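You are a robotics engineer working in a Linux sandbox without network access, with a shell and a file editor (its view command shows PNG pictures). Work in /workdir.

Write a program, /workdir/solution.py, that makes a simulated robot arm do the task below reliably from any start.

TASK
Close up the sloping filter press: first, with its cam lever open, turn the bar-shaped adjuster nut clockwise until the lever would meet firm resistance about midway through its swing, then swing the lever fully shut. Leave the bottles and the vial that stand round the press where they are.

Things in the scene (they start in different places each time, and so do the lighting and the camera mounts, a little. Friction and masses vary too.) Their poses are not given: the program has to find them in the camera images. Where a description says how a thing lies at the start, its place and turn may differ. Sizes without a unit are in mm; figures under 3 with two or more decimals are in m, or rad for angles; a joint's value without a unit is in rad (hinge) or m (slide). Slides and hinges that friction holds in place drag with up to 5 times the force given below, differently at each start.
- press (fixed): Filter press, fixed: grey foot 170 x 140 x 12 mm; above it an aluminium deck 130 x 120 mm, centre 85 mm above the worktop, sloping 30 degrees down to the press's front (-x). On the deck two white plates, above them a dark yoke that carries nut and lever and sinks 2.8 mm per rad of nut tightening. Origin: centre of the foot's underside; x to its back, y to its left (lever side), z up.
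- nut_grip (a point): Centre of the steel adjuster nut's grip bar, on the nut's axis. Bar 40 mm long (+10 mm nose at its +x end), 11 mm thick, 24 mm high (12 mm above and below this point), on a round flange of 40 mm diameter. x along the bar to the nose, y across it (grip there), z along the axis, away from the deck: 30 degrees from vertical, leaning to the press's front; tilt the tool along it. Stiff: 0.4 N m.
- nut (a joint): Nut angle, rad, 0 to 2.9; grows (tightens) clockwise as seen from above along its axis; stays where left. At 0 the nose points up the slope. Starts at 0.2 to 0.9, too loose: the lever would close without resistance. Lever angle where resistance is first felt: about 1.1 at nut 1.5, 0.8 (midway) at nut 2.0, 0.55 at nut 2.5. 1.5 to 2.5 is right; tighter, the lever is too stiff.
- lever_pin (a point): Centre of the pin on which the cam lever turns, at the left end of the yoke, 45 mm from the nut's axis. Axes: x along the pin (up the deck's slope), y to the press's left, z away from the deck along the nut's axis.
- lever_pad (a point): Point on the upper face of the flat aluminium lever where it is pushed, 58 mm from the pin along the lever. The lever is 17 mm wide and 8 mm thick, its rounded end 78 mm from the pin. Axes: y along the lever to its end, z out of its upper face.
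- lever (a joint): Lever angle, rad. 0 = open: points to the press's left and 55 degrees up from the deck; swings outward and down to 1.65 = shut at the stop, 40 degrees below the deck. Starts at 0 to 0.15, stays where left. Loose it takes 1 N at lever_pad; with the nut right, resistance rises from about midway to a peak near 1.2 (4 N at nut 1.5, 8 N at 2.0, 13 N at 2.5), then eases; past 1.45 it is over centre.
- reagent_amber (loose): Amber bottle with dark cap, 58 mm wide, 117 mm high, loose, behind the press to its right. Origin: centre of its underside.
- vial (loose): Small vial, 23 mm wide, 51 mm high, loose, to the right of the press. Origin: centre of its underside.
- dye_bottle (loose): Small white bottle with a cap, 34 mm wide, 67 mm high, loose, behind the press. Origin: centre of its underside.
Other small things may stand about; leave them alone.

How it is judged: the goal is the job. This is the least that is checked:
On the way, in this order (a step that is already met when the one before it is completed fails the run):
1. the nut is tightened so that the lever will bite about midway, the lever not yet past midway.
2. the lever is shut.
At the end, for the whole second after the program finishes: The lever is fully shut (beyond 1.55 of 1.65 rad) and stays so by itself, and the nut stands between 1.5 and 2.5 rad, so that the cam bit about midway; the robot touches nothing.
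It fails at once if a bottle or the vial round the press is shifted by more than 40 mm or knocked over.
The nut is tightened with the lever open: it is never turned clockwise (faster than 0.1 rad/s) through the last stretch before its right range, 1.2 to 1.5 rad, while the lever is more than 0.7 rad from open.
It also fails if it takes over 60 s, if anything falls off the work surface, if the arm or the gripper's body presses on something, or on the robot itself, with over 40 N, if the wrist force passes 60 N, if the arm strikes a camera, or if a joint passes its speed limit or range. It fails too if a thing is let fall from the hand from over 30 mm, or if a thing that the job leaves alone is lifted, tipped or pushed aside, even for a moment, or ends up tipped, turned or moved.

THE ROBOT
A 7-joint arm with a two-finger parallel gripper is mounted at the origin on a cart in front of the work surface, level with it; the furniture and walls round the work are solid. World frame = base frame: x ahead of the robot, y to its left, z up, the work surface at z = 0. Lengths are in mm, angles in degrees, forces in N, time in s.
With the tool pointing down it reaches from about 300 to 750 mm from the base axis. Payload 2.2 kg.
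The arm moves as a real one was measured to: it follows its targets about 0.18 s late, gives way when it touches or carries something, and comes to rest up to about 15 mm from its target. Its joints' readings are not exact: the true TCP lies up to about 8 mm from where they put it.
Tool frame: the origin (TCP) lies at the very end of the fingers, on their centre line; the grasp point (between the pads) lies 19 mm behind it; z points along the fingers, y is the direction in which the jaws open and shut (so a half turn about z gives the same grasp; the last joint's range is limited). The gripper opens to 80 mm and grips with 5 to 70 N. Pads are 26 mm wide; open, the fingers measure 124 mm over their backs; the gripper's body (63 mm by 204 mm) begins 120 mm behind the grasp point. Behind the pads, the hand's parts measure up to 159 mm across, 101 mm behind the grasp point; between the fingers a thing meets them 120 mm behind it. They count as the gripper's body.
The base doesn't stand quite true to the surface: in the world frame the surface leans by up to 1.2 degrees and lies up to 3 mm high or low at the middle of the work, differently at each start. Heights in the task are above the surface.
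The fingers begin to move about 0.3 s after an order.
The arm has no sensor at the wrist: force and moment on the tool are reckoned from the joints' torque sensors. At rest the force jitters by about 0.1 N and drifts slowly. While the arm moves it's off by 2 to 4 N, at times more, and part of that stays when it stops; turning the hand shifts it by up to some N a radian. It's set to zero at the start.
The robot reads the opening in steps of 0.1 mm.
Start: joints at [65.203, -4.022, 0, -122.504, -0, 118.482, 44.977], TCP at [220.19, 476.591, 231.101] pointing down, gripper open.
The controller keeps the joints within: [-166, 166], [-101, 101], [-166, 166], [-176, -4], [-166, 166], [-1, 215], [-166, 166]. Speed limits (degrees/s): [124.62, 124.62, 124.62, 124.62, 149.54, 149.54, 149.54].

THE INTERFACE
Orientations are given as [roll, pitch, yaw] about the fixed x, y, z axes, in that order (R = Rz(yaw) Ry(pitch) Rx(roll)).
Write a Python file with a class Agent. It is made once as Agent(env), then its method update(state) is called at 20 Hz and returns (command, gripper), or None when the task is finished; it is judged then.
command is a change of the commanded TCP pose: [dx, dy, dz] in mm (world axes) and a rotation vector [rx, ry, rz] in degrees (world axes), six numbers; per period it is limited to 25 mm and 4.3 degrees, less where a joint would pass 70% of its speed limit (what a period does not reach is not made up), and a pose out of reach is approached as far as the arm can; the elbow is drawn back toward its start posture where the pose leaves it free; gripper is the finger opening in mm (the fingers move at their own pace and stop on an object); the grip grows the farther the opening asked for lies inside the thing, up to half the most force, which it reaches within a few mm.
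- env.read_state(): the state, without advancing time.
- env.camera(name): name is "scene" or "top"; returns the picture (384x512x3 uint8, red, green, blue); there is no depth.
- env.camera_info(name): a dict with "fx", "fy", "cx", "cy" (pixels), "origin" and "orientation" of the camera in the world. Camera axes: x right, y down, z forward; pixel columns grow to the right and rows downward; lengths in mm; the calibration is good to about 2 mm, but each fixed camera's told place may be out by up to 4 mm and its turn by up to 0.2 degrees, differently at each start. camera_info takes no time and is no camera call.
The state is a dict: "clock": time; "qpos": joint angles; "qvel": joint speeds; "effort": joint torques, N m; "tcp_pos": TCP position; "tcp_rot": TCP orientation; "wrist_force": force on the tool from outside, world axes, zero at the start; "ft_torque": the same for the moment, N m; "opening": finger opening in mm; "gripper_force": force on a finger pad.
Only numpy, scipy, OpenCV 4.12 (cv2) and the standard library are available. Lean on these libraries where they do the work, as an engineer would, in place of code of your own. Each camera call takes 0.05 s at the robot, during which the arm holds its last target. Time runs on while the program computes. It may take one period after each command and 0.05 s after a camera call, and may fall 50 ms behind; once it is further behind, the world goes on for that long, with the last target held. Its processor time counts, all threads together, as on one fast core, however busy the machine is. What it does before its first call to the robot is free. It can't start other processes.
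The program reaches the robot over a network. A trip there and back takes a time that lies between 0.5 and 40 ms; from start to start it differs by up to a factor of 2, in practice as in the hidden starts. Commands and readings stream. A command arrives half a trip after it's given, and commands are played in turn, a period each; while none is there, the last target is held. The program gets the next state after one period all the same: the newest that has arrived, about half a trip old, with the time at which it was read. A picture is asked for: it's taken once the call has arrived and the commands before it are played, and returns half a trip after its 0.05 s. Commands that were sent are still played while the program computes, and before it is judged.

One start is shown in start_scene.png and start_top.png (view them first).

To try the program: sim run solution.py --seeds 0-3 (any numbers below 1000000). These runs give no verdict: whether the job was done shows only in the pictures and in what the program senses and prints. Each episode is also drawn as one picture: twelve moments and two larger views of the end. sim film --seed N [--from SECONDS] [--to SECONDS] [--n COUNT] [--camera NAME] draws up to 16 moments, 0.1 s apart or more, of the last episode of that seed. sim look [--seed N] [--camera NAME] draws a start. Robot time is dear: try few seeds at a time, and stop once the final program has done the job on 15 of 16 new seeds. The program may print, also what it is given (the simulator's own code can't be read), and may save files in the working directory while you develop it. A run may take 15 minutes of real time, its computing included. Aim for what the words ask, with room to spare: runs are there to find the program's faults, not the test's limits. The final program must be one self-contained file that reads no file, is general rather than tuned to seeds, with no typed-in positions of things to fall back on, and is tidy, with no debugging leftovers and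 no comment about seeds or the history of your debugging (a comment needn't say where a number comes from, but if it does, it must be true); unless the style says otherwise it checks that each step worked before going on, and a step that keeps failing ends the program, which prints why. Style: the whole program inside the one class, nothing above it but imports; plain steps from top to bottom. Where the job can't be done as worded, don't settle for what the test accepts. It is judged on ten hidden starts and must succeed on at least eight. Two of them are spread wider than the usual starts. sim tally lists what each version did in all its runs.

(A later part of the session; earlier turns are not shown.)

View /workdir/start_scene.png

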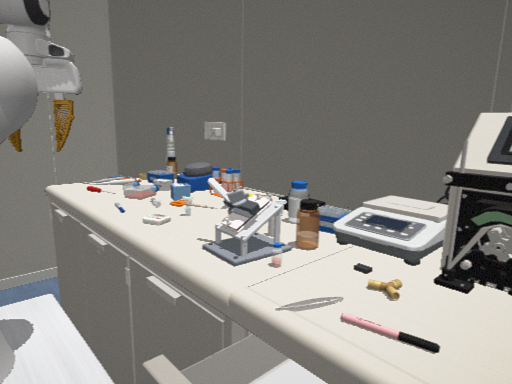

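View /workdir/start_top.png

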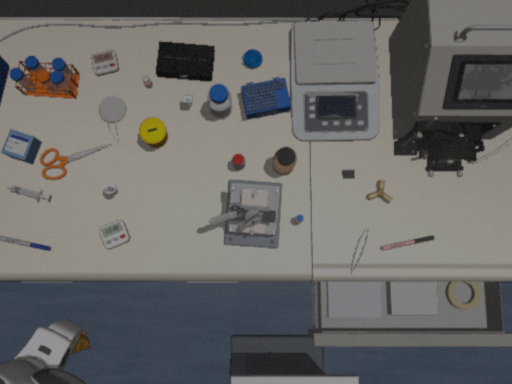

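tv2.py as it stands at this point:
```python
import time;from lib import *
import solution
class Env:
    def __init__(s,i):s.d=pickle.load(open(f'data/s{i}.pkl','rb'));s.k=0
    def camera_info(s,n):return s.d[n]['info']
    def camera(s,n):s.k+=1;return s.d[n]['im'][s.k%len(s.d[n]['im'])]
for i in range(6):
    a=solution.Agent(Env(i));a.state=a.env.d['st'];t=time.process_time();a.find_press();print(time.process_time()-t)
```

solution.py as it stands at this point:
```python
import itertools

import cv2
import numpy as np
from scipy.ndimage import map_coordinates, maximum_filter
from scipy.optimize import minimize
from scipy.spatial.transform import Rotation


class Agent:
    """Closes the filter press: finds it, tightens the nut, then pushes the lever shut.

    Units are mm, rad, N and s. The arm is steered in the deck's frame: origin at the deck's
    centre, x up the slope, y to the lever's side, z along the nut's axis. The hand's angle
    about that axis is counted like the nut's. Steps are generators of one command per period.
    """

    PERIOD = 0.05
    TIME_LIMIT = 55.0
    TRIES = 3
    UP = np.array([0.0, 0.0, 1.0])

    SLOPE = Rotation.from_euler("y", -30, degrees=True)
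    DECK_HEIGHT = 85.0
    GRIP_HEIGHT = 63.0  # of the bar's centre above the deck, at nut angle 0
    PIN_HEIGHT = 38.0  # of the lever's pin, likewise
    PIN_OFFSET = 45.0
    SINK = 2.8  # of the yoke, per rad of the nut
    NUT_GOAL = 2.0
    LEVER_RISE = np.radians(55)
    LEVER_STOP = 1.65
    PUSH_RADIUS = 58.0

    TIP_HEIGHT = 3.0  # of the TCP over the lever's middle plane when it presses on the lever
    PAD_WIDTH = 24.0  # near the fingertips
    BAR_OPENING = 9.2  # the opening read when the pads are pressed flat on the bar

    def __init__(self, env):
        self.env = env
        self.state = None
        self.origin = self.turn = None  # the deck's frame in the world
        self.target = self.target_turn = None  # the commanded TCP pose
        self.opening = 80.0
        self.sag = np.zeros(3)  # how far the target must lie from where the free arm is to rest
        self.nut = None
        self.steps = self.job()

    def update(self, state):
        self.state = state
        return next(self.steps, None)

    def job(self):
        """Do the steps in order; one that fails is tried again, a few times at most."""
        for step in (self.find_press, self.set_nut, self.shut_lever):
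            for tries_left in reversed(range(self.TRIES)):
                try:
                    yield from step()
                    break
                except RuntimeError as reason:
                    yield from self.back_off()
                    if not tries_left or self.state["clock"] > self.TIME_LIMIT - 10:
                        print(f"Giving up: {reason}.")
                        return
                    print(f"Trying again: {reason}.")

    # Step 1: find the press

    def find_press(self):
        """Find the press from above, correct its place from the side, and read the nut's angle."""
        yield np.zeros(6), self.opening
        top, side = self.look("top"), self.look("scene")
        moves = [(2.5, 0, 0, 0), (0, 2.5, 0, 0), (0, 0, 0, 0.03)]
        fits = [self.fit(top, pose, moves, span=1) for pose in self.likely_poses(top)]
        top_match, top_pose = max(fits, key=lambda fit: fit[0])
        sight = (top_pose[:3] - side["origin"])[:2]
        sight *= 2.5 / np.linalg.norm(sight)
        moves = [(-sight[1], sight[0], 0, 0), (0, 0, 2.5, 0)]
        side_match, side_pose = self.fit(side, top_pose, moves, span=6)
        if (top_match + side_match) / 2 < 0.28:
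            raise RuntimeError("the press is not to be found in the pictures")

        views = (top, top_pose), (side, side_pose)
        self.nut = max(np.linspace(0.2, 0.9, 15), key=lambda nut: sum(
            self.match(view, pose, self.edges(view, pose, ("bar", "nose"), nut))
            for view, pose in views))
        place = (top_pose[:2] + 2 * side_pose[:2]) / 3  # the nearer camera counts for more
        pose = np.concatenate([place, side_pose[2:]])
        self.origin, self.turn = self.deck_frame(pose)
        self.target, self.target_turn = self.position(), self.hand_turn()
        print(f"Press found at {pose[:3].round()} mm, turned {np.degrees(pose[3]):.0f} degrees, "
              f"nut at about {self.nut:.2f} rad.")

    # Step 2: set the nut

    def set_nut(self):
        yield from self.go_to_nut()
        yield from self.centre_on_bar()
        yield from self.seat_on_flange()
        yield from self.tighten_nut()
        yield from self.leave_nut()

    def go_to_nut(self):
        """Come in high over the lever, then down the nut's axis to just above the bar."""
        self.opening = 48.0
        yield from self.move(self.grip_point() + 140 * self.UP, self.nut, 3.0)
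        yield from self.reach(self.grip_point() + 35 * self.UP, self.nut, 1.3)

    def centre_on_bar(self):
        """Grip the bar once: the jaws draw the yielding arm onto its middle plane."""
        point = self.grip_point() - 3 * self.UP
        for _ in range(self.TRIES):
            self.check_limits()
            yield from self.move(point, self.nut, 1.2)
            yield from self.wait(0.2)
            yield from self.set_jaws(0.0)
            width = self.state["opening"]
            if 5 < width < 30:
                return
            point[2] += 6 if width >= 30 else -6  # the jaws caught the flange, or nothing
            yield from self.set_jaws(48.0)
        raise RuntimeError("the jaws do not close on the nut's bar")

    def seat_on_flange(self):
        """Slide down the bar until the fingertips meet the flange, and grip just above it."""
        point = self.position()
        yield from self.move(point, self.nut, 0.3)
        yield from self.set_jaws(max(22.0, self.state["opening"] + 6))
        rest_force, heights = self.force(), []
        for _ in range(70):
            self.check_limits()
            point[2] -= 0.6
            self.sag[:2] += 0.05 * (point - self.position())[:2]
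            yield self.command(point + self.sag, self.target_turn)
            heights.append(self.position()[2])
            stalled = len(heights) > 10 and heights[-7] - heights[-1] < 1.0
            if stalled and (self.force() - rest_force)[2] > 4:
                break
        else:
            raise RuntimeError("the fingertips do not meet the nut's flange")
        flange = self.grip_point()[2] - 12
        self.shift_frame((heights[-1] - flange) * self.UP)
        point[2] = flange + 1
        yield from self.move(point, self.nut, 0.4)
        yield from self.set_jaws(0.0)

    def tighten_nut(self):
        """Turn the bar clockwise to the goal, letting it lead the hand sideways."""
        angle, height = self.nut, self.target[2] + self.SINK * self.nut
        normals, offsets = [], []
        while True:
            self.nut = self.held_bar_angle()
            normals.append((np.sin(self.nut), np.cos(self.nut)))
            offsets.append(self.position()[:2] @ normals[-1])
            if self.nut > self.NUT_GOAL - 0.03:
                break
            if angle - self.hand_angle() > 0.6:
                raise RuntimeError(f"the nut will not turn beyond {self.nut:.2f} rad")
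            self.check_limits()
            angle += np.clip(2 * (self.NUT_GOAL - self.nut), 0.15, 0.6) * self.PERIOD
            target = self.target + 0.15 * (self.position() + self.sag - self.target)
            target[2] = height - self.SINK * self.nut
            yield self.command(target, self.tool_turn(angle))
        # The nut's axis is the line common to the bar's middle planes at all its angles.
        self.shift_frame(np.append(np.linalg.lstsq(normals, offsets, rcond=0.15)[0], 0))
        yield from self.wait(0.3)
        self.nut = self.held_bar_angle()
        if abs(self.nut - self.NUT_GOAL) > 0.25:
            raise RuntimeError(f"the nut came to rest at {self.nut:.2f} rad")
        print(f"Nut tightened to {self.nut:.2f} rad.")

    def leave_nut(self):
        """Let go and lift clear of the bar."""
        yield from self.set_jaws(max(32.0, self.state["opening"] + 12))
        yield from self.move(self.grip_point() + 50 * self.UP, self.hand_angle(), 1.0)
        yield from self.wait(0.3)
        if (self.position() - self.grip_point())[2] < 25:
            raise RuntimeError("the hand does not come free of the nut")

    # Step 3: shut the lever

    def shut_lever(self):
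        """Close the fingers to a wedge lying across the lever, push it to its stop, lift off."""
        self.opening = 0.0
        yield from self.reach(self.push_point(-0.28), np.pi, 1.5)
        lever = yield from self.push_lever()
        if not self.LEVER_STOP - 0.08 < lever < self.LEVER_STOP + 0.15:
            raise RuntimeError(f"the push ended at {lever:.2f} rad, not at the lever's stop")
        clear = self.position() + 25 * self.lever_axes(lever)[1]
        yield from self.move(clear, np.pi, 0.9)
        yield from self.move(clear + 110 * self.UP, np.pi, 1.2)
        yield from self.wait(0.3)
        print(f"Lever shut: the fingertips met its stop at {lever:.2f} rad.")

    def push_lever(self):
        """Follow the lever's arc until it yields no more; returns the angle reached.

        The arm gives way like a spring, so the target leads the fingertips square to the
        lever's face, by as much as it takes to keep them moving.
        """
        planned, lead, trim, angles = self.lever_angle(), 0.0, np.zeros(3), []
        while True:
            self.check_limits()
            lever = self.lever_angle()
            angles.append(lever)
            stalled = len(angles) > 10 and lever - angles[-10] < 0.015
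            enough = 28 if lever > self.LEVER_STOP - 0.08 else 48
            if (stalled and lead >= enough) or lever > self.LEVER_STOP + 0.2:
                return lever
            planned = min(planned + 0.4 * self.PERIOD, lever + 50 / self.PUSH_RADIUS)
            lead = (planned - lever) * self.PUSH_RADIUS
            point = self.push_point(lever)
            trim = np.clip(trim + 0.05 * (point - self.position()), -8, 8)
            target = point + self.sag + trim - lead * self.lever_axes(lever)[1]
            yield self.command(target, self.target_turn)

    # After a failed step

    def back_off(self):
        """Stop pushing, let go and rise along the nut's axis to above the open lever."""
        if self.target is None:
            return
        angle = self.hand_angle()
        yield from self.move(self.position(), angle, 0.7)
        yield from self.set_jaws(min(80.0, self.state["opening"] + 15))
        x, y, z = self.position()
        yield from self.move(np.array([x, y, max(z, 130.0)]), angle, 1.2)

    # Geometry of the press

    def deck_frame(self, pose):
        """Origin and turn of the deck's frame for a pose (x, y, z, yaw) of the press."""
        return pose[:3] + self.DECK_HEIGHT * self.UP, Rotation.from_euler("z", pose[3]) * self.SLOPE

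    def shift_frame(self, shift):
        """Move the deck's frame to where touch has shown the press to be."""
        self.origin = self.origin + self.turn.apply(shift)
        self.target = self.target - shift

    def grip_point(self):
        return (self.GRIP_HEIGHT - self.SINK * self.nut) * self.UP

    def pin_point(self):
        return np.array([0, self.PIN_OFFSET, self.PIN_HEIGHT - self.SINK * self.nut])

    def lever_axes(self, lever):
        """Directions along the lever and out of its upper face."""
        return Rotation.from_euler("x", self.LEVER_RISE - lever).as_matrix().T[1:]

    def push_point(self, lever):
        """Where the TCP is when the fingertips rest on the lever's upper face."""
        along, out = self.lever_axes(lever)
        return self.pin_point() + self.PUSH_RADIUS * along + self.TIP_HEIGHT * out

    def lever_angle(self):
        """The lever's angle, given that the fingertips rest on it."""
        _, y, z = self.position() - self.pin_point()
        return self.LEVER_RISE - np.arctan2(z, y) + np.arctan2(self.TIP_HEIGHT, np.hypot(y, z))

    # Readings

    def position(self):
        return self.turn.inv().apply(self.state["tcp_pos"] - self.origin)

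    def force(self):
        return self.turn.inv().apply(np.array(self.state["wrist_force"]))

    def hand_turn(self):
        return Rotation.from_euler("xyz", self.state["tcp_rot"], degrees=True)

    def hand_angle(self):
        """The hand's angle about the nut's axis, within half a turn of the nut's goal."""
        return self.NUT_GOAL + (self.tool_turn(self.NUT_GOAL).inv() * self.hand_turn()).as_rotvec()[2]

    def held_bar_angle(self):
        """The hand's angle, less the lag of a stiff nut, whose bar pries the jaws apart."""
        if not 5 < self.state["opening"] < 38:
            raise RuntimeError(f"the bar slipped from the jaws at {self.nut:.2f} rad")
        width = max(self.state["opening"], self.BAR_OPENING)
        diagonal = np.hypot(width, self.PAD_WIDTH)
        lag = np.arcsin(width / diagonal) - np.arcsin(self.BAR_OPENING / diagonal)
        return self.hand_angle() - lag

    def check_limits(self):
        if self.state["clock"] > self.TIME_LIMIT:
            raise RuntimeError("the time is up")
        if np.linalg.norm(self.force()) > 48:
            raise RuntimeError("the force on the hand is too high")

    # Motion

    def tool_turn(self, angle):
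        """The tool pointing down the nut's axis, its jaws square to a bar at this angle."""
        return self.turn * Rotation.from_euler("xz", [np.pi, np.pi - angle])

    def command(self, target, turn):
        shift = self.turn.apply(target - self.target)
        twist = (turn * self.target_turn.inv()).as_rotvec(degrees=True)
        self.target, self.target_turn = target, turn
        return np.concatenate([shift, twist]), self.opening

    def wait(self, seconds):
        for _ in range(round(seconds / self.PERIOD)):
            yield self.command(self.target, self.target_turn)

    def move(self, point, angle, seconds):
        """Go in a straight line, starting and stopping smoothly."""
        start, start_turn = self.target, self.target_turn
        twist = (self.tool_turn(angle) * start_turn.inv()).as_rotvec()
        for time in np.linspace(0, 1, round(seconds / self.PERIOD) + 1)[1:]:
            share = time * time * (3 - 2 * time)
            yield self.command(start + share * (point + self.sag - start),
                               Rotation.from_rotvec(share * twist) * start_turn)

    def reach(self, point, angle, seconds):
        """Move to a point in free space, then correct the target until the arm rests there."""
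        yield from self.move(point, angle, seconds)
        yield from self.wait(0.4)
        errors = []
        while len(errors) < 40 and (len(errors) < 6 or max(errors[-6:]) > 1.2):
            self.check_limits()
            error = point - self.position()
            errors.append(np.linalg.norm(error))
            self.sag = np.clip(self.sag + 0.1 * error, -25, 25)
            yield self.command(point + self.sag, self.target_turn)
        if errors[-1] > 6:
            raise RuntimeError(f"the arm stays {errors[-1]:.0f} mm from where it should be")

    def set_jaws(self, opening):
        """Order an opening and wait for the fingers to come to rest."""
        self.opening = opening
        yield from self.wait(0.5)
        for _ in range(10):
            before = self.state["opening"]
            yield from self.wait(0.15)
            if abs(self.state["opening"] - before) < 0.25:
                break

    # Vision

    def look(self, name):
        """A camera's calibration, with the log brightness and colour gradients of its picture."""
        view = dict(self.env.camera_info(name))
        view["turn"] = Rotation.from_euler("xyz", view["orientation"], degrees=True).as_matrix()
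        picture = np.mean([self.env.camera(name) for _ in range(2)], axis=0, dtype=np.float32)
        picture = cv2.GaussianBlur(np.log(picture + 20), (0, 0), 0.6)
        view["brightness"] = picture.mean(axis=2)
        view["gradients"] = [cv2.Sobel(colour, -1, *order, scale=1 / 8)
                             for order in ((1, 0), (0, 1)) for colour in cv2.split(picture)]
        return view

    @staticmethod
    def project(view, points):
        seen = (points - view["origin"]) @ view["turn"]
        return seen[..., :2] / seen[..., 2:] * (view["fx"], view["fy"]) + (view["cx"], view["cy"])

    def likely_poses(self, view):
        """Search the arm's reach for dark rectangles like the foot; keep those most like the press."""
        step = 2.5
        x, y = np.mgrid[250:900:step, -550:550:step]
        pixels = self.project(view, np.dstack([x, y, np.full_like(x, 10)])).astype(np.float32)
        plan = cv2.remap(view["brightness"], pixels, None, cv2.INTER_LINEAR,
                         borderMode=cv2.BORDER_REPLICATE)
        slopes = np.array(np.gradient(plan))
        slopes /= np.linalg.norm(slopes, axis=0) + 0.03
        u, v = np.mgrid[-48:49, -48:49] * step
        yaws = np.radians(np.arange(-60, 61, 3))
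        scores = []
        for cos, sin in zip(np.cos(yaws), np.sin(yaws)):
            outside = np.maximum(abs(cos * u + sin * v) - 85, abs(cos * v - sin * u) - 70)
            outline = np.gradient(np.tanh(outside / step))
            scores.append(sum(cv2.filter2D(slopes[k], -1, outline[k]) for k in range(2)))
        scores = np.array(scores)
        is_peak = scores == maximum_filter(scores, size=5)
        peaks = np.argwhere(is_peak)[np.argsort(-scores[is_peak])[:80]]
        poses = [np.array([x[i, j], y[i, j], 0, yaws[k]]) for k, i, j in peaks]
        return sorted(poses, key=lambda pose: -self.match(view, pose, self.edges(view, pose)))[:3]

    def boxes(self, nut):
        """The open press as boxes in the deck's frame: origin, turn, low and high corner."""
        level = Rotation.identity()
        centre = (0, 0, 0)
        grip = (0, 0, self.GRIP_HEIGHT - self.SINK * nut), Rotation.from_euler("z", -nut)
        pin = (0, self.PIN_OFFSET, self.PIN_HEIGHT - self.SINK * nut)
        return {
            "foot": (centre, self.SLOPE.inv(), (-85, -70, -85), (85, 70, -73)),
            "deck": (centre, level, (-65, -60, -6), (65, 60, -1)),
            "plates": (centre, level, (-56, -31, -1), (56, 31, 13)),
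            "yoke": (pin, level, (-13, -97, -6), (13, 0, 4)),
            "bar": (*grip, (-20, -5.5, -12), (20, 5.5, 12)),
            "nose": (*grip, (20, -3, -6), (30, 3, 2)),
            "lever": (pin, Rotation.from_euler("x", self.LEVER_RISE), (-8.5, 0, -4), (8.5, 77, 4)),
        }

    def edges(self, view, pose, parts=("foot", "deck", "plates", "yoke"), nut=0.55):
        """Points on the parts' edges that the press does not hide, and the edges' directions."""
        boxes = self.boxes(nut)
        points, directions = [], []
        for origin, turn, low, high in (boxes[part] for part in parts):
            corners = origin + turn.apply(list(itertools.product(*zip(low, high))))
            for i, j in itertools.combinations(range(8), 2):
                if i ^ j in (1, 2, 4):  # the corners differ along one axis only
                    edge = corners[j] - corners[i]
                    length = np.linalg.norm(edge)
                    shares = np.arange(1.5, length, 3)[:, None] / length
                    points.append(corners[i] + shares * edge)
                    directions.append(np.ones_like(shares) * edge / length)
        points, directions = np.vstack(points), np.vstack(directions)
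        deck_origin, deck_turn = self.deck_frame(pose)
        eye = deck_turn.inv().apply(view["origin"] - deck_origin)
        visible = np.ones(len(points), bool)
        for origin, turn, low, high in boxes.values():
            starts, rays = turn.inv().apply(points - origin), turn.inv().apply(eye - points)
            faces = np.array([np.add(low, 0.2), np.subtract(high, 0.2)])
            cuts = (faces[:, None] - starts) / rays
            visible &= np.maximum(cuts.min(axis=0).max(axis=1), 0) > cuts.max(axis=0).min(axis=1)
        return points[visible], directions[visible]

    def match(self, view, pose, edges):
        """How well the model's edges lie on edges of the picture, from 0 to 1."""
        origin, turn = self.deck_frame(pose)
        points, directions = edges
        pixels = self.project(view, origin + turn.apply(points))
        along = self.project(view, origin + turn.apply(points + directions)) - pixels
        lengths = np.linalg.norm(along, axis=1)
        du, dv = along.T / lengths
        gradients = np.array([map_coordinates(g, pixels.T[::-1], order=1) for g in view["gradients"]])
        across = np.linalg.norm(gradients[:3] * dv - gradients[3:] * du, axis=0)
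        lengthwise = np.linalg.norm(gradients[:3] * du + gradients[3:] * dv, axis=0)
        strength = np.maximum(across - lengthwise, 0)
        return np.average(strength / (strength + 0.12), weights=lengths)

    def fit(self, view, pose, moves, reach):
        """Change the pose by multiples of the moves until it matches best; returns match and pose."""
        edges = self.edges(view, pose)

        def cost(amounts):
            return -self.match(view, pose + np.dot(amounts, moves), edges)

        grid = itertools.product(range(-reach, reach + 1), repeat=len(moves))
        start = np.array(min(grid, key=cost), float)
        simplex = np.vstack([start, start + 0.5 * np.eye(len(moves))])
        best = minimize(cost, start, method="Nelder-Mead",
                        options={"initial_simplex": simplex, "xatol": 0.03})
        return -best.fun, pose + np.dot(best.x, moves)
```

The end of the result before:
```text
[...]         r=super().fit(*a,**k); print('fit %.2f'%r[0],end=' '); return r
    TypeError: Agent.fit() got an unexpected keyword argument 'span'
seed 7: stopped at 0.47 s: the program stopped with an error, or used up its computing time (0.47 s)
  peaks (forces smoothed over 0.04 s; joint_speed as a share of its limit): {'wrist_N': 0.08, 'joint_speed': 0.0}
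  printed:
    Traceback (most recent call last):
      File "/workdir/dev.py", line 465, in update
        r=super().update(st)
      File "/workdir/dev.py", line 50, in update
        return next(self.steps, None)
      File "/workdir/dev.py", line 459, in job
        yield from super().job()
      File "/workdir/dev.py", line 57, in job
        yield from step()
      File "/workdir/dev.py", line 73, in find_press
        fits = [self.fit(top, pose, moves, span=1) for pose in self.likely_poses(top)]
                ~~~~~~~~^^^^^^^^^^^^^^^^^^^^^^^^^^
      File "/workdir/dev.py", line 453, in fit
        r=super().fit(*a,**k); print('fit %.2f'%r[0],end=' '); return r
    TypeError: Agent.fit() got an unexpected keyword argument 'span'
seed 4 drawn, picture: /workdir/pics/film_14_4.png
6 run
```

```bash
cd /workdir; sed -i 's/moves, reach):/moves, span):/; s/range(-reach, reach + 1)/range(-span, span + 1)/' solution.py; sed -i 's/a.find_press()/list(a.find_press())/' tv2.py
python3 tv2.py >/dev/null && cat solution.py tail.py > dev.py && sim run dev.py --seeds 2-3
```

```text
seed 2: ran (33.9 s, 0.67 s of it while the program computed)
  peaks (forces smoothed over 0.04 s; joint_speed as a share of its limit): {'wrist_N': 14.07, 'joint_speed': 0.46}
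  printed:
    fit 0.45 fit 0.30 fit 0.26 fit 0.39 Press found at [569. 109.  -4.] mm, turned -11 degrees, nut at about 0.30 rad.
    shift [0. 0. 4.]
    shift [ 4.1 -1.4  0. ]
    Nut tightened to 2.02 rad.
    push 1.6404108913144
    Lever shut: the fingertips met its stop at 1.64 rad.
    log 383526 torque 0.43 maxopen 9.3 | push x -1.8..0.6 r 57.2..61.3 q [   8.  -35.  -16. -153.  -58.  116.  -55.] [  65.   13.   12. -122.    0.  168.  128.]
seed 3: ran (34.07 s, 0.65 s of it while the program computed)
  peaks (forces smoothed over 0.04 s; joint_speed as a share of its limit): {'wrist_N': 43.86, 'joint_speed': 0.66}
  printed:
    fit 0.44 fit 0.26 fit 0.24 fit 0.51 Press found at [550. -11.  -4.] mm, turned 15 degrees, nut at about 0.50 rad.
    shift [-0.  -0.  -1.3]
    shift [ 5.6 -0.2  0. ]
    Nut tightened to 2.01 rad.
    push 1.6676765321781537
    Lever shut: the fingertips met its stop at 1.67 rad.
    log 375671 torque 0.55 maxopen 9.5 | push x -2.6..0.0 r 58.2..62.8 q [ -15.  -54.  -60. -166.  -44.  118. -156.] [  65.    5.    9. -122.   93.  184.   45.]
seed 2 drawn, picture: /workdir/pics/film_16_2.png
seed 3 drawn, picture: /workdir/pics/film_16_3.png
2 run
```

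```bash
cd /workdir; cat > pq.py <<'E'
import pickle,sys,numpy as np
L=pickle.load(open(sys.argv[1],'rb'))[0]
f=lambda v,w=6,p=1:' '.join(f'{x:{w}.{p}f}' for x in v)
for i,l in enumerate(L):
    if i%int(sys.argv[2])==0:print(f'{l[0][:7]:7}{l[1]:5.1f}|{f(l[2]-l[3],4,0)}|{f(l[3],4,0)}|{l[4][0]:5.2f} {l[5][0]:5.2f}|{f(l[6],4,0)}|{l[8]:3.0f} {l[9]:2.0f}|{f(l[10],4,0)}')
E
python3 pq.py data/r375671.pkl 8
```

View /workdir/pics/film_16_3.png

```text
go       0.2|   0   -0   -0| -86  559  225| 2.27  2.27|  -0   -0   -0| 80  0|  65   -4   -0 -122   -0  118   45
go       1.5|   4  -32   -0| -85  557  224| 2.16  2.26|  -1   -0    0| 75  0|  65   -4   -0 -123   -0  118   44
go       1.9|   3  -61    3| -73  510  217| 1.92  2.11|  -2    0   -2| 48  0|  64   -8   -2 -127   -4  118   35
go       2.3|   3  -70    1| -57  419  215| 1.59  1.84|  -3   -0   -1| 48  0|  61  -18   -5 -136  -12  119   18
go       2.7|   1  -70    1| -38  308  211| 1.24  1.50|  -4    0   -2| 48  0|  56  -30  -11 -148  -22  122   -5
go       3.1|   1  -60    1| -22  192  206| 0.91  1.16|  -2   -1   -2| 48  0|  48  -43  -20 -158  -33  128  -33
go       3.5|   4  -42    1| -11   92  203| 0.65  0.85|  -2   -1   -1| 48  0|  40  -51  -33 -161  -42  134  -63
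go       3.9|   9  -27    4|  -9   31  198| 0.51  0.63|  -3    1   -1| 48  0|  36  -54  -44 -161  -44  139  -88
go       4.3|   4   -6   -9|  -4    6  200| 0.50  0.53|  -4    0   -0| 48  0|  35  -54  -48 -160  -43  142  -99
go       4.7|  -2   -5  -34|   2    5  183| 0.50  0.52|  -4    1    1| 48  0|  33  -48  -48 -160  -39  148 -103
go       5.1|   1   -3  -30|  -1    3  137| 0.50  0.52|  -2   -1   -1| 48  0|  34  -35  -49 -161  -35  160 -106
go       5.5|   6   -6   -5|  -6    6  101| 0.50  0.52|  -2   -1   -2| 48  0|  38  -26  -52 -161  -27  169 -111
go       5.9|   7   -8   -0|  -5    6   97| 0.50  0.52|  -2   -1   -2| 48  0|  38  -25  -51 -161  -23  170 -114
go       6.3|   7  -12   -0|  -2    5   97| 0.50  0.52|  -1   -0   -1| 48  0|  37  -24  -50 -161  -18  170 -118
go       6.7|   6  -10   -0|  -0    1   97| 0.50  0.52|  -1    1   -0| 48  0|  37  -23  -49 -160  -14  170 -121
centre   7.1|   5   -9   -3|   0   -0   97| 0.50  0.52|  -2    1    0| 48  0|  35  -23  -47 -160  -10  170 -124
centre   7.5|   7   -6  -14|  -1   -3   91| 0.50  0.52|  -3   -0   -0| 48  0|  35  -21  -46 -160   -5  172 -128
centre   7.9|   8   -9  -12|  -2   -0   73| 0.50  0.53|  -3   -1   -1| 48  0|  42  -17  -50 -159    3  175 -134
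centre   8.3|   7   -8   -2|  -2   -1   60| 0.50  0.52|  -3   -1   -1| 48  0|  48  -15  -55 -158    9  177 -138
centre   8.7|   7   -6   -1|  -2   -3   59| 0.50  0.52|  -3   -0   -2| 47  0|  49  -14  -55 -158   11  177 -140
centre   9.1|   4  -11   -1|   2    2   59| 0.50  0.51|  -3    0   -2| 10 34|  49  -14  -54 -158   13  177 -142
seat     9.5|   5   -9   -0|   2    2   59| 0.50  0.51|  -4    0    1|  9 34|  49  -14  -54 -158   15  177 -144
seat     9.9|   5   -9   -0|   2    2   59| 0.50  0.51|  -4    0    1|  9 34|  48  -14  -53 -158   17  177 -145
seat    10.3|   5   -8    0|   2    1   58| 0.50  0.52|  -4   -0   -1| 22  0|  47  -13  -51 -158   19  177 -146
seat    10.7|   6   -6   -4|   1   -1   58| 0.50  0.52|  -4   -0   -1| 22  0|  47  -13  -51 -157   21  177 -148
seat    11.1|   7   -7   -4|   1    1   54| 0.50  0.52|  -3   -0   -1| 22  0|  49  -12  -52 -157   25  177 -150
seat    11.5|   7   -7   -5|   1    1   49| 0.50  0.52|  -8    2   16| 22  9|  53  -12  -56 -156   28  178 -153
seat    11.9|   7   -7   -4|   1    1   49| 0.50  0.53| -14    5   41| 22 21|  58  -12  -60 -156   31  178 -156
seat    12.3|   6   -6   -1|   2    1   52| 0.50  0.52|  -7    1    3| 22  2|  55  -12  -58 -156   31  178 -156
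seat    12.7|   5   -7   -1|   3    1   52| 0.50  0.51|  -9   -0   12| 10 37|  54  -12  -56 -156   31  178 -156
tighten 13.1|   6   -7   -2|   3    1   52| 0.68  0.53|  -6    1    2| 10 36|  54  -12  -55 -156   31  178 -155
tighten 13.5|   6   -7   -2|   4    1   51| 0.92  0.73|  -3    1   -1| 10 36|  51  -11  -52 -156   35  178 -146
tighten 13.9|   6   -7   -2|   4    2   51| 1.16  0.97|  -3    2   -2| 10 36|  48   -9  -47 -155   40  177 -136
tighten 14.3|   6   -7   -2|   5    2   50| 1.40  1.21|  -3    2   -4| 10 36|  43   -8  -42 -154   44  176 -125
tighten 14.7|   6   -7   -2|   5    2   49| 1.64  1.44|  -4    3   -4| 10 36|  39   -7  -37 -154   47  176 -113
tighten 15.1|   6   -7   -2|   6    2   49| 1.88  1.68|  -3   -0   -4| 10 36|  35   -7  -33 -153   49  175 -101
tighten 15.5|   6   -7   -2|   6    2   48| 2.04  1.91|  -2   -0   -5| 10 36|  31   -6  -29 -153   50  174  -89
tighten 15.9|   6   -7   -2|   1    2   48| 2.07  2.01|   0   -0   -3| 10 36|  28   -6  -26 -153   51  174  -84
leave   16.3|   6   -7   -2|   1    2   48| 2.07  2.03|  -0   -1   -3| 10 36|  26   -6  -23 -153   52  174  -83
leave   16.7|   7   -2   -3|   1   -4   49| 2.07  2.05|  -2   -1   -1| 32  0|  23   -6  -22 -152   52  174  -83
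leave   17.1|   6   -2    0|   1   -4   50| 2.07  2.05|  -2   -0   -1| 32  0|  21   -6  -20 -152   53  174  -83
leave   17.5|   2    2   28|   5   -8   53| 2.06  2.05|  -2   -0   -2| 32  0|  18   -6  -17 -152   48  173  -79
leave   17.9|  -5    4   24|  11  -12   83| 2.05  2.04|  -0   -0   -1| 32  0|  10  -12  -13 -155   35  169  -69
shut    18.3|  -6    4    5|  12  -11  102| 2.05  2.04|   0   -3   -1| 32  0|   8  -16  -11 -156   31  167  -67
shut    18.7|  -4   12    2|  10   -6  100| 2.29  2.10|  -0   -1   -1| 27  0|   7  -16  -11 -156   31  167  -63
shut    19.1|  -2   14   -0|   9   15   96| 2.70  2.41|  -1   -1   -1|  0  0|   5  -16   -6 -157   33  167  -43
shut    19.5|  -3    9   -2|   9   40   91| 3.06  2.82|  -2   -3   -2|  0  0|   3  -16    1 -158   36  169  -19
shut    19.9|  -2   -1   -0|   9   55   88| 3.14  3.08|   1   -1   -1|  0  0|   3  -16    4 -159   37  170   -3
shut    20.3|  -4    2   -0|   8   54   88| 3.14  3.12|  -1   -1    0|  0  0|   3  -16    4 -159   37  170   -1
shut    20.7|  -4    3    2|   4   57   86| 3.14  3.13|  -1   -1   -0|  0  0|   4  -16    3 -160   37  171    0
shut    21.1|  -2    2    6|   0   60   85| 3.14  3.13|  -1   -1   -1|  0  0|   5  -16    2 -160   37  172    1
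shut    21.5|  -2    3    8|   0   60   85| 3.14  3.13|  -0   -2   -1|  0  0|   6  -16    1 -160   35  172    3
shut    21.9|  -3    3    7|   1   60   88| 3.14  3.13|  -0   -1   -0|  0  0|   6  -17    1 -161   34  172    4
push    22.4|  -2    6    6|  -0   61   88| 3.14  3.13|  -0   -1   -0|  0  0|   7  -17    0 -161   32  172    5
push    22.8|  -1    7    3|  -1   68   87| 3.14  3.13|  -0   -1   -1|  0  0|   8  -17    0 -161   32  172    6
push    23.2|  -1    5   -2|  -0   77   86| 3.14  3.13|   1   -1   -1|  0  0|   9  -17    0 -162   31  173    8
push    23.6|  -1    9   -8|  -0   79   85| 3.14  3.14|   0   -4   -0|  0  1|  10  -17   -0 -162   31  174    8
push    24.0|  -2    7  -11|   0   87   79| 3.14  3.13|   0   -3    2|  0  1|  13  -16   -1 -162   31  176    9
push    24.4|  -1    5  -13|  -1   92   72| 3.14  3.13|   0   -1    3|  0  1|  16  -14   -4 -162   31  178   10
push    24.8|   2    3  -14|  -3   96   64| 3.14  3.12|  -0   -2    2|  0  1|  20  -12   -7 -162   32  180   10
push    25.2|   2   -1  -15|  -2  101   55| 3.14  3.15|  -1   -0    4|  0  2|  27  -10  -13 -161   34  182    9
push    25.6|   3   -4  -16|  -2  104   46| 3.14  3.16|  -1   -1    5|  0  3|  39   -9  -23 -160   42  183    3
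push    26.0|   3   -7  -16|  -2  105   36| 3.14  3.17|  -1   -1    7|  0  4|  52   -6  -34 -156   58  184  -11
push    26.4|   4   -9  -16|  -2  104   28| 3.14  3.16|  -2    1    7|  0  4|  53   -3  -33 -153   73  183  -24
push    26.8|   5  -11  -17|  -2  103   20| 3.14  3.15|  -2    1    6|  0  4|  49   -0  -29 -150   81  182  -31
push    27.2|   6  -14  -16|  -2  100   11| 3.14  3.15|  -2    1    5|  0  3|  44    2  -25 -148   85  180  -36
push    27.6|   6  -16  -14|  -2   96    3| 3.14  3.15|  -4    1    3|  0  3|  40    4  -22 -146   88  179  -39
push    28.0|   7  -19  -15|  -2   92   -3| 3.14  3.15|  -5    2   13|  0  7|  37    5  -19 -145   90  179  -42
shut    28.4|   8  -24  -20|  -2   92   -4| 3.14  3.15|  -7    4   21|  0 11|  35    5  -17 -145   92  178  -44
shut    29.0|   3   -3    3|  -2   92   -3| 3.14  3.14|  -7    1   16|  0  8|  33    5  -16 -145   93  178  -45
shut    29.4|  -4   12   21|   0   98    1| 3.14  3.13|  -1   -3   -1|  0  0|  33    4  -13 -146   84  181  -36
shut    29.8|  -4    1   29|  -0  110   16| 3.14  3.13|   0   -1   -1|  0  0|  32    0  -11 -151   71  183  -22
shut    30.2| -10    1   49|   6  110   49| 3.14  3.12|  -1   -2   -1|  0  0|  16   -8    1 -159   39  180    6
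shut    30.6| -11   -2   27|   6  112  105| 3.14  3.13|  -2   -2   -1|  0  0|   5  -22    8 -163   30  170   14
move    31.0|  -7   -3    7|   2  112  126| 3.14  3.13|  -0   -1    0|  0  0|   3  -28    9 -165   28  166   16
move    31.5| -18  -50   43|  -3   97  132| 3.14  3.15|  -1    0   -2|  0  0|   2  -30    8 -165   27  164   16
move    31.9| -19  -55   51| -28    5  191| 3.14  3.17|  -1   -1   -3|  0  0|  -6  -40   -3 -165   20  151    7
wait    32.3|  -5  -16   18| -53  -75  252| 3.14  3.17|  -3   -3   -0|  0  0| -13  -44  -14 -160   15  140   -4
```

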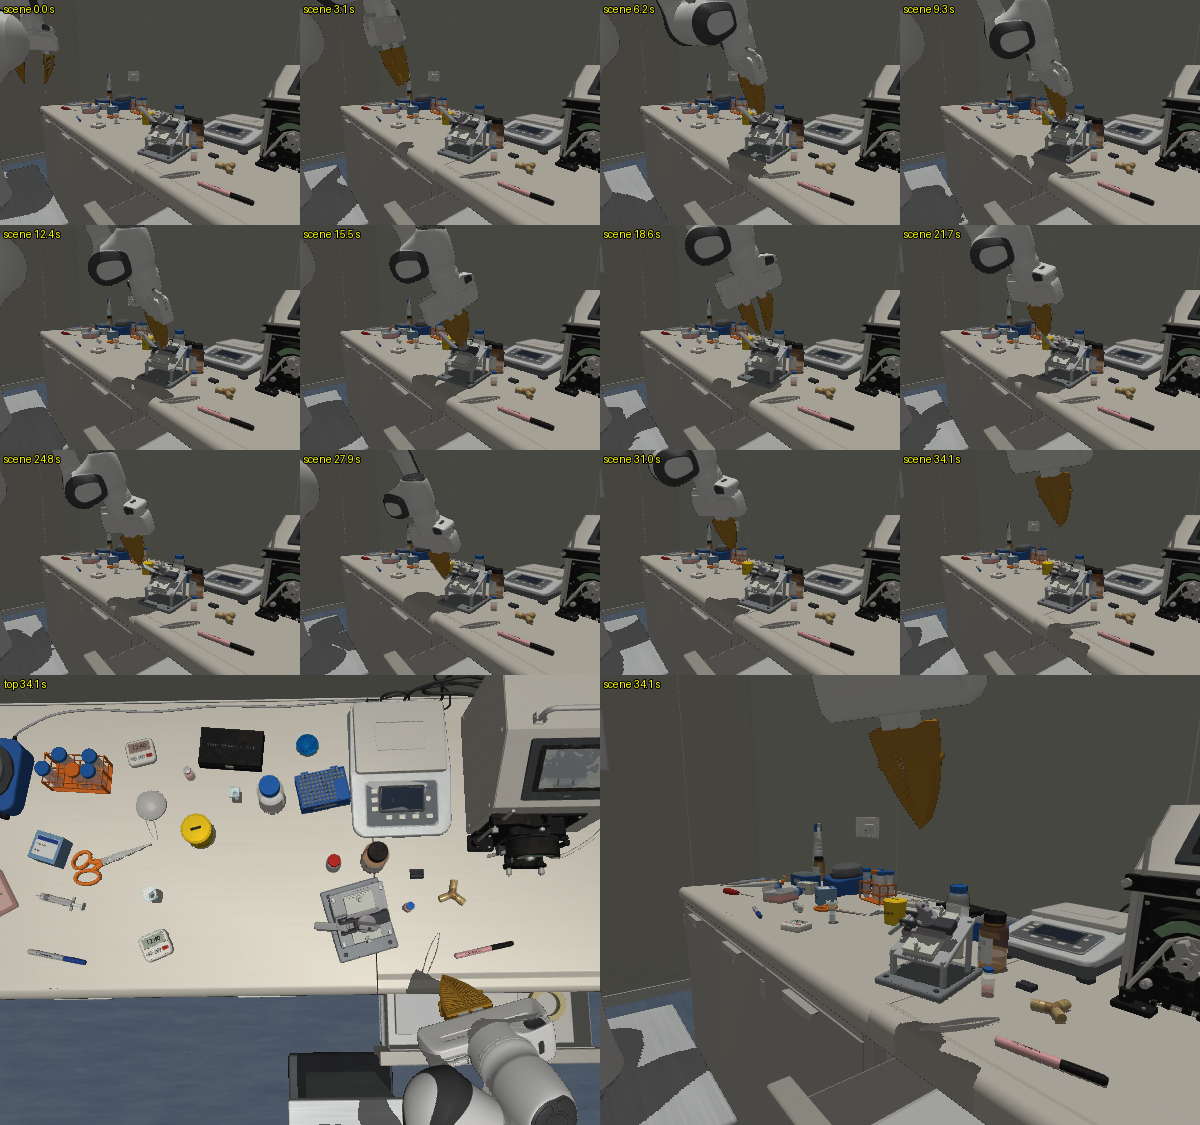

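```bash
cd /workdir; python3 - <<'E'
import pickle,numpy as np
L=pickle.load(open('data/r375671.pkl','rb'))[0]
f=lambda v,w=6,p=1:' '.join(f'{x:{w}.{p}f}' for x in v)
for l in L:
    if 11<l[1]<12.5:print(f'{l[1]:5.2f}|{f(l[2],5)}|{f(l[3],5)}|{f(l[6],5)}|{f(l[10])}')
E
cat > kin.py <<'E'
import numpy as np
from scipy.spatial.transform import Rotation as Rot
A=[0,0,0,.0825,-.0825,0,.088];D=[.333,0,.316,0,.384,0,.107];AL=np.radians([0,-90,90,90,-90,90,90])
def fk(q,L=.2104):
    T=np.eye(4);Z=[];O=[]
    for a,d,al,t in zip(A,D,AL,q):
        c,s,ca,sa=np.cos(t),np.sin(t),np.cos(al),np.sin(al)
        T=T@np.array([[c,-s,0,a],[s*ca,c*ca,-sa,-d*sa],[s*sa,c*sa,ca,d*ca],[0,0,0,1]]);Z.append(T[:3,2]);O.append(T[:3,3])
    p=T[:3,3]+L*T[:3,2];Z=np.array(Z)
    return p,T[:3,:3]@np.array([[1,1,0],[-1,1,0],[0,0,2**.5]])/2**.5,np.vstack([np.cross(Z,p-np.array(O)).T,Z.T])
Q0=np.radians([65.203,-4.022,0,-122.504,0,118.482,44.977])
if __name__=='__main__':
    np.set_printoptions(precision=3,suppress=True);print(fk(Q0)[0])
    for q in ([58,-12,-60,-156,31,178,-156],[39,-9,-23,-160,42,183,3],[35,5,-17,-145,92,178,-44],[30,0,-10,-145,-40,165,-50]):
        p,R,J=fk(np.radians(q));print(p,np.linalg.svd(J)[1],J[:3].T@R[:,2],np.linalg.svd(J)[2][-1])
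E
python3 kin.py
```

```text
11.01|  7.6  -5.7  50.7|  0.5   0.8  55.0| -3.1  -0.1  -1.1|  48.3  -12.4  -51.5 -157.1   24.0  177.0 -149.5
11.06|  7.7  -5.7  50.1|  0.5   1.2  54.3| -3.2  -0.2  -0.5|  48.7  -12.3  -51.8 -157.0   24.4  177.0 -149.8
11.11|  7.8  -5.6  49.5|  0.5   1.4  53.6| -3.1  -0.4  -1.0|  49.2  -12.1  -52.1 -156.9   24.8  177.0 -150.1
11.16|  7.8  -5.6  48.9|  0.5   1.6  52.9| -3.1  -0.4  -0.9|  49.7  -12.0  -52.5 -156.8   25.3  177.1 -150.4
11.21|  7.9  -5.6  48.3|  0.6   1.7  52.3| -3.0  -0.5  -0.8|  50.2  -11.9  -52.9 -156.7   25.7  177.1 -150.7
11.26|  8.0  -5.6  47.7|  0.6   1.7  51.6| -3.5  -0.4  -0.9|  50.7  -11.8  -53.4 -156.6   26.1  177.2 -151.1
11.31|  8.0  -5.6  47.1|  0.6   1.7  51.0| -3.8  -0.6  -0.8|  51.3  -11.7  -53.8 -156.5   26.5  177.2 -151.4
11.36|  8.1  -5.6  46.5|  0.8   1.7  50.4| -4.7   0.1   3.0|  51.9  -11.6  -54.3 -156.4   26.9  177.3 -151.7
11.41|  8.2  -5.5  45.9|  0.9   1.6  50.0| -6.0   0.4   7.5|  52.4  -11.5  -54.8 -156.4   27.3  177.4 -152.0
11.46|  8.2  -5.5  45.3|  0.9   1.5  49.6| -6.7   1.8  11.6|  52.9  -11.5  -55.2 -156.3   27.7  177.5 -152.4
11.51|  8.3  -5.5  44.7|  1.0   1.5  49.3| -8.1   2.3  16.4|  53.4  -11.5  -55.7 -156.3   28.1  177.5 -152.8
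11.56|  8.3  -5.5  44.1|  1.0   1.4  49.0| -9.3   3.3  22.5|  53.9  -11.5  -56.2 -156.2   28.5  177.6 -153.1
11.61|  8.3  -5.4  43.5|  1.1   1.4  48.7|-10.7   3.9  27.7|  54.4  -11.6  -56.6 -156.2   28.9  177.7 -153.5
11.66|  8.4  -5.4  42.9|  1.1   1.4  48.6|-11.5   4.2  30.6|  54.9  -11.7  -57.1 -156.2   29.3  177.8 -153.9
11.71|  8.4  -5.4  42.3|  1.1   1.4  48.5|-12.0   4.3  32.1|  55.5  -11.8  -57.6 -156.2   29.6  177.9 -154.2
11.76|  8.5  -5.3  41.7|  1.1   1.4  48.4|-12.4   4.2  33.5|  56.0  -12.0  -58.2 -156.2   30.0  178.0 -154.6
11.81|  8.5  -5.3  43.3|  1.1   1.4  49.6|-13.1   4.4  35.7|  56.6  -12.1  -58.8 -156.2   30.3  178.1 -155.0
11.86|  8.5  -5.3  44.1|  1.1   1.4  49.5|-13.4   4.6  37.6|  57.2  -12.3  -59.4 -156.2   30.7  178.2 -155.4
11.91|  8.5  -5.3  45.3|  1.2   1.4  49.3|-14.5   4.9  40.6|  57.8  -12.4  -60.0 -156.2   31.0  178.3 -155.8
11.96|  8.5  -5.3  46.6|  1.3   1.3  49.3|-15.0   5.2  41.1|  58.1  -12.6  -60.4 -156.2   31.2  178.4 -156.0
12.01|  8.5  -5.3  47.9|  1.5   1.3  49.5|-15.9   4.8  37.9|  58.2  -12.7  -60.4 -156.2   31.2  178.4 -156.1
12.06|  8.5  -5.3  49.1|  1.5   1.2  49.5|-16.1   5.1  37.0|  58.2  -12.7  -60.4 -156.2   31.2  178.4 -156.1
12.11|  8.5  -5.3  49.9|  1.7   1.2  49.8|-15.9   4.8  31.6|  57.9  -12.7  -60.2 -156.2   31.2  178.4 -156.1
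12.16|  8.5  -5.3  50.2|  1.7   1.2  50.3|-14.1   3.7  22.2|  57.4  -12.7  -59.6 -156.3   31.2  178.3 -156.1
12.21|  8.5  -5.3  50.2|  1.8   1.1  50.9|-11.5   2.4  12.2|  56.7  -12.6  -58.9 -156.3   31.2  178.3 -156.1
12.26|  8.5  -5.3  50.2|  2.0   0.9  51.3| -8.6   1.1   5.5|  56.0  -12.6  -58.2 -156.3   31.2  178.2 -156.1
12.31|  8.5  -5.3  50.2|  2.1   0.8  51.6| -7.0   0.7   2.7|  55.4  -12.4  -57.6 -156.3   31.1  178.1 -156.1
12.36|  8.5  -5.3  50.2|  2.1   0.8  51.5| -6.7   0.4   3.4|  55.0  -12.2  -57.1 -156.3   31.1  178.1 -156.1
12.41|  8.5  -5.3  50.2|  2.0   0.9  51.4| -6.1  -0.1   5.0|  54.7  -12.1  -56.7 -156.3   31.1  178.1 -156.1
12.46|  8.5  -5.3  50.2|  2.0   0.9  51.3| -6.5   0.1   5.4|  54.5  -12.0  -56.4 -156.3   31.1  178.1 -156.1
[0.22  0.477 0.226]
[ 0.53  -0.014  0.117] [2.047 1.598 1.188 0.291 0.221 0.037] [ 0.094  0.147  0.024 -0.169  0.    -0.088 -0.   ] [ 0.197 -0.113 -0.326 -0.072 -0.724  0.072  0.554]
[0.503 0.087 0.116] [2.045 1.765 0.972 0.265 0.229 0.026] [ 0.038  0.281  0.01  -0.133 -0.    -0.088 -0.   ] [ 0.307 -0.05  -0.425 -0.089 -0.66   0.058  0.525]
[0.532 0.086 0.075] [2.054 1.657 1.186 0.311 0.22  0.047] [ 0.049  0.293  0.063 -0.079 -0.    -0.088  0.   ] [-0.703 -0.018  0.708  0.002 -0.021  0.057 -0.009]
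[0.527 0.194 0.113] [2.041 1.892 0.845 0.292 0.224 0.116] [-0.094  0.422 -0.094 -0.223 -0.    -0.088  0.   ] [-0.707 -0.     0.707 -0.    -0.     0.     0.   ]
```

```bash
cd /workdir; cat > idn.py <<'E'
import pickle;from kin import *
from scipy.optimize import least_squares
np.set_printoptions(precision=3,suppress=True,linewidth=160)
# null-space speed of the measured motion against the posture error
X=[];Y=[]
for f in ('exp','r427465','r383526','r375671'):
    L=pickle.load(open(f'data/{f}.pkl','rb'))[0];Q=np.radians([l[10] for l in L]);t=np.array([l[1] for l in L])
    for i in range(12,len(Q)-4,2):
        if t[i+3]-t[i-9]>.62:continue
        n=np.linalg.svd(fk(Q[i])[2])[2][-1]
        X.append(n*(Q0-Q[i]));Y.append(n@(Q[i+3]-Q[i-3])/.3)
X=np.array(X);Y=np.array(Y)
for c in ([0,1,2,3,4,5,6],[2],[0,2],[2,4]):
    k=np.linalg.lstsq(X[:,c],Y,rcond=None)[0];print(c,k,Y.std(),(Y-X[:,c]@k).std())
E
python3 idn.py; python3 pq.py data/r383526.pkl 24
```

```text
[0, 1, 2, 3, 4, 5, 6] [-0.002  0.122  0.784  2.569  0.581  0.212  0.055] 0.10683384870049761 0.040914340056385216
[2] [0.556] 0.10683384870049761 0.07369604392869265
[0, 2] [-0.007  0.551] 0.10683384870049761 0.07353327543866241
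[2, 4] [0.628 0.319] 0.10683384870049761 0.0453736610049148
go       0.2|   0   -0   -0|-282  294  337| 1.81  1.82|  -0   -0   -0| 80  0|  65   -4   -0 -122    0  118   45
go       2.3|  33  -46  -14|-209  229  300| 1.24  1.45|  -0    0    1| 48  0|  62   -9   -4 -127   -9  116   23
go       3.5|  21  -31   -9| -46   57  223| 0.43  0.61|   0   -0    1| 48  0|  48  -26  -13 -146  -35  130  -32
go       4.7|   1   -1  -34|  -1    1  184| 0.30  0.33|   2    2    1| 48  0|  34  -28  -14 -153  -40  146  -55
go       5.9|  10    4   -4|  -8   -3  100| 0.30  0.30|  -1    1    3| 48  0|  20  -12   -7 -152  -46  162  -52
centre   7.1|   6    5   -6|   1   -0   97| 0.30  0.29|  -1    1    1| 48  0|  16  -11   -2 -151  -46  162  -52
centre   8.3|   8    5   -5|  -1    0   60| 0.30  0.30|  -1    1    1| 48  0|  11   -4    0 -148  -53  166  -47
seat     9.5|   7    5   -4|  -0    0   59| 0.30  0.31|  -5   -4    6|  9 35|  11   -3    1 -147  -53  166  -46
seat    10.7|   7    4   -8|  -1    1   59| 0.30  0.30|  -1   -0   -1| 22  0|  11   -3    1 -147  -53  166  -46
seat    11.9|   8    4   -3|  -1    1   50| 0.30  0.30|  -2   -2    5| 22  3|  10   -2    1 -147  -56  167  -44
tighten 13.1|   7    4   -3|  -0    1   50| 0.75  0.56|  -1   -0   -0|  9 37|  10   -2    1 -147  -56  167  -29
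tighten 14.3|   7    4   -3|   3    3   48| 1.47  1.28|   0    1   -2|  9 37|  10   -2    1 -146  -56  167   12
tighten 15.5|   7    5   -3|   6    4   46| 2.05  1.95|   0   -1    1|  9 37|  10   -1    1 -145  -56  167   51
leave   16.7|   5    4   -4|   4    5   46| 2.06  2.04|  -0    0    1| 32  0|  10   -1    1 -145  -56  167   56
leave   17.9|  -9   -4   12|  16    9   92| 2.04  2.06|  -1   -1    0| 32  0|  13   -9    1 -148  -43  162   47
shut    19.1|   6   18   -9|   1   32   99| 2.86  2.56|  -1   -1    0|  0  0|   9  -10    8 -148  -41  162   76
shut    20.3|   6    3   -2|   1   62   87| 3.14  3.14|  -2   -2   -1|  0  0|   9   -5   12 -144  -43  160  114
shut    21.5|   5    1    1|   0   62   87| 3.14  3.14|  -2   -2   -1|  0  0|  11   -5    9 -144  -43  160  114
push    22.9|   7    9   -7|  -2   69   89| 3.14  3.14|  -2   -3   -0|  0  0|  13   -5    8 -143  -43  159  115
push    24.1|   7   10  -12|  -1   86   73| 3.14  3.14|  -1   -3    6|  0  1|  16   -0    6 -140  -47  159  119
push    25.3|   7    6  -17|   0   99   51| 3.14  3.14|  -2   -2    5|  0  2|  20    5    3 -136  -50  159  123
push    26.5|   7   -2  -22|  -0  103   28| 3.14  3.14|  -3   -2    8|  0  4|  23    9   -2 -134  -53  162  126
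push    27.7|   8  -11  -17|  -1   94    1| 3.14  3.13|  -2    1    5|  0  2|  25   13   -7 -133  -56  166  127
shut    29.0|   5   10   14|   1   95   -2| 3.14  3.14|  -1   -3    1|  0  0|  27   13   -9 -133  -57  167  128
shut    30.2| -10   -7   36|  15  117   84| 3.14  3.16|  -1   -1    1|  0  0|  30    1   -5 -135  -46  155  122
move    31.6|   2  -79   36|  32   44  142| 3.14  3.16|  -1   -1   -1|  0  0|  27  -13   -6 -143  -38  151  108
```

```bash
cd /workdir; cat >> kin.py <<'E'
LIM=np.radians([[-166,-101,-166,-176,-166,-1,-166],[166,101,166,-4,166,215,166]])
def step(q,p,R,k):
    q0=q
    for it in range(2):
        pp,RR,J=fk(q,.2054);M=R@RR.T;e=np.r_[p-pp,(M[2,1]-M[1,2])/2,(M[0,2]-M[2,0])/2,(M[1,0]-M[0,1])/2]
        Ji=J.T@np.linalg.inv(J@J.T+1e-5*np.eye(6));z=k*(Q0-q)*.025
        q=q+Ji@(e-J@z)+z
    return q,J
E
cat > idn2.py <<'E'
import pickle;from kin import *
from scipy.optimize import least_squares
np.set_printoptions(precision=3,suppress=True,linewidth=160)
S=[]
for f in ('exp','r427465','r383526','r375671'):
    Q=np.radians([l[10] for l in pickle.load(open(f'data/{f}.pkl','rb'))[0]]);S.append((Q,[fk(q,.2054)[:2] for q in Q]))
def res(k):
    r=[]
    for Q,P in S:
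        q=Q[0]
        for qq,(p,R) in zip(Q,P):q=step(q,p,R,k)[0];r.append(q-qq)
    return np.degrees(np.ravel(r))
for m in ([0,1,1,1,1,1,0],[0,0,1,0,1,0,0]):
    s=least_squares(lambda k:res(k*np.array(m)),[.6],max_nfev=8);print(m,s.x,s.fun.std())
s=least_squares(res,[0,.5,.7,.5,.5,.3,0],max_nfev=15);print(s.x,s.fun.std())
E
python3 idn2.py
```

```text
[0, 1, 1, 1, 1, 1, 0] [0.434] 8.774980776523355
[0, 0, 1, 0, 1, 0, 0] [0.445] 9.466387359900724
[-0.004  0.298  0.832  2.48   0.444 -0.233  0.078] 0.9354760746653192
```

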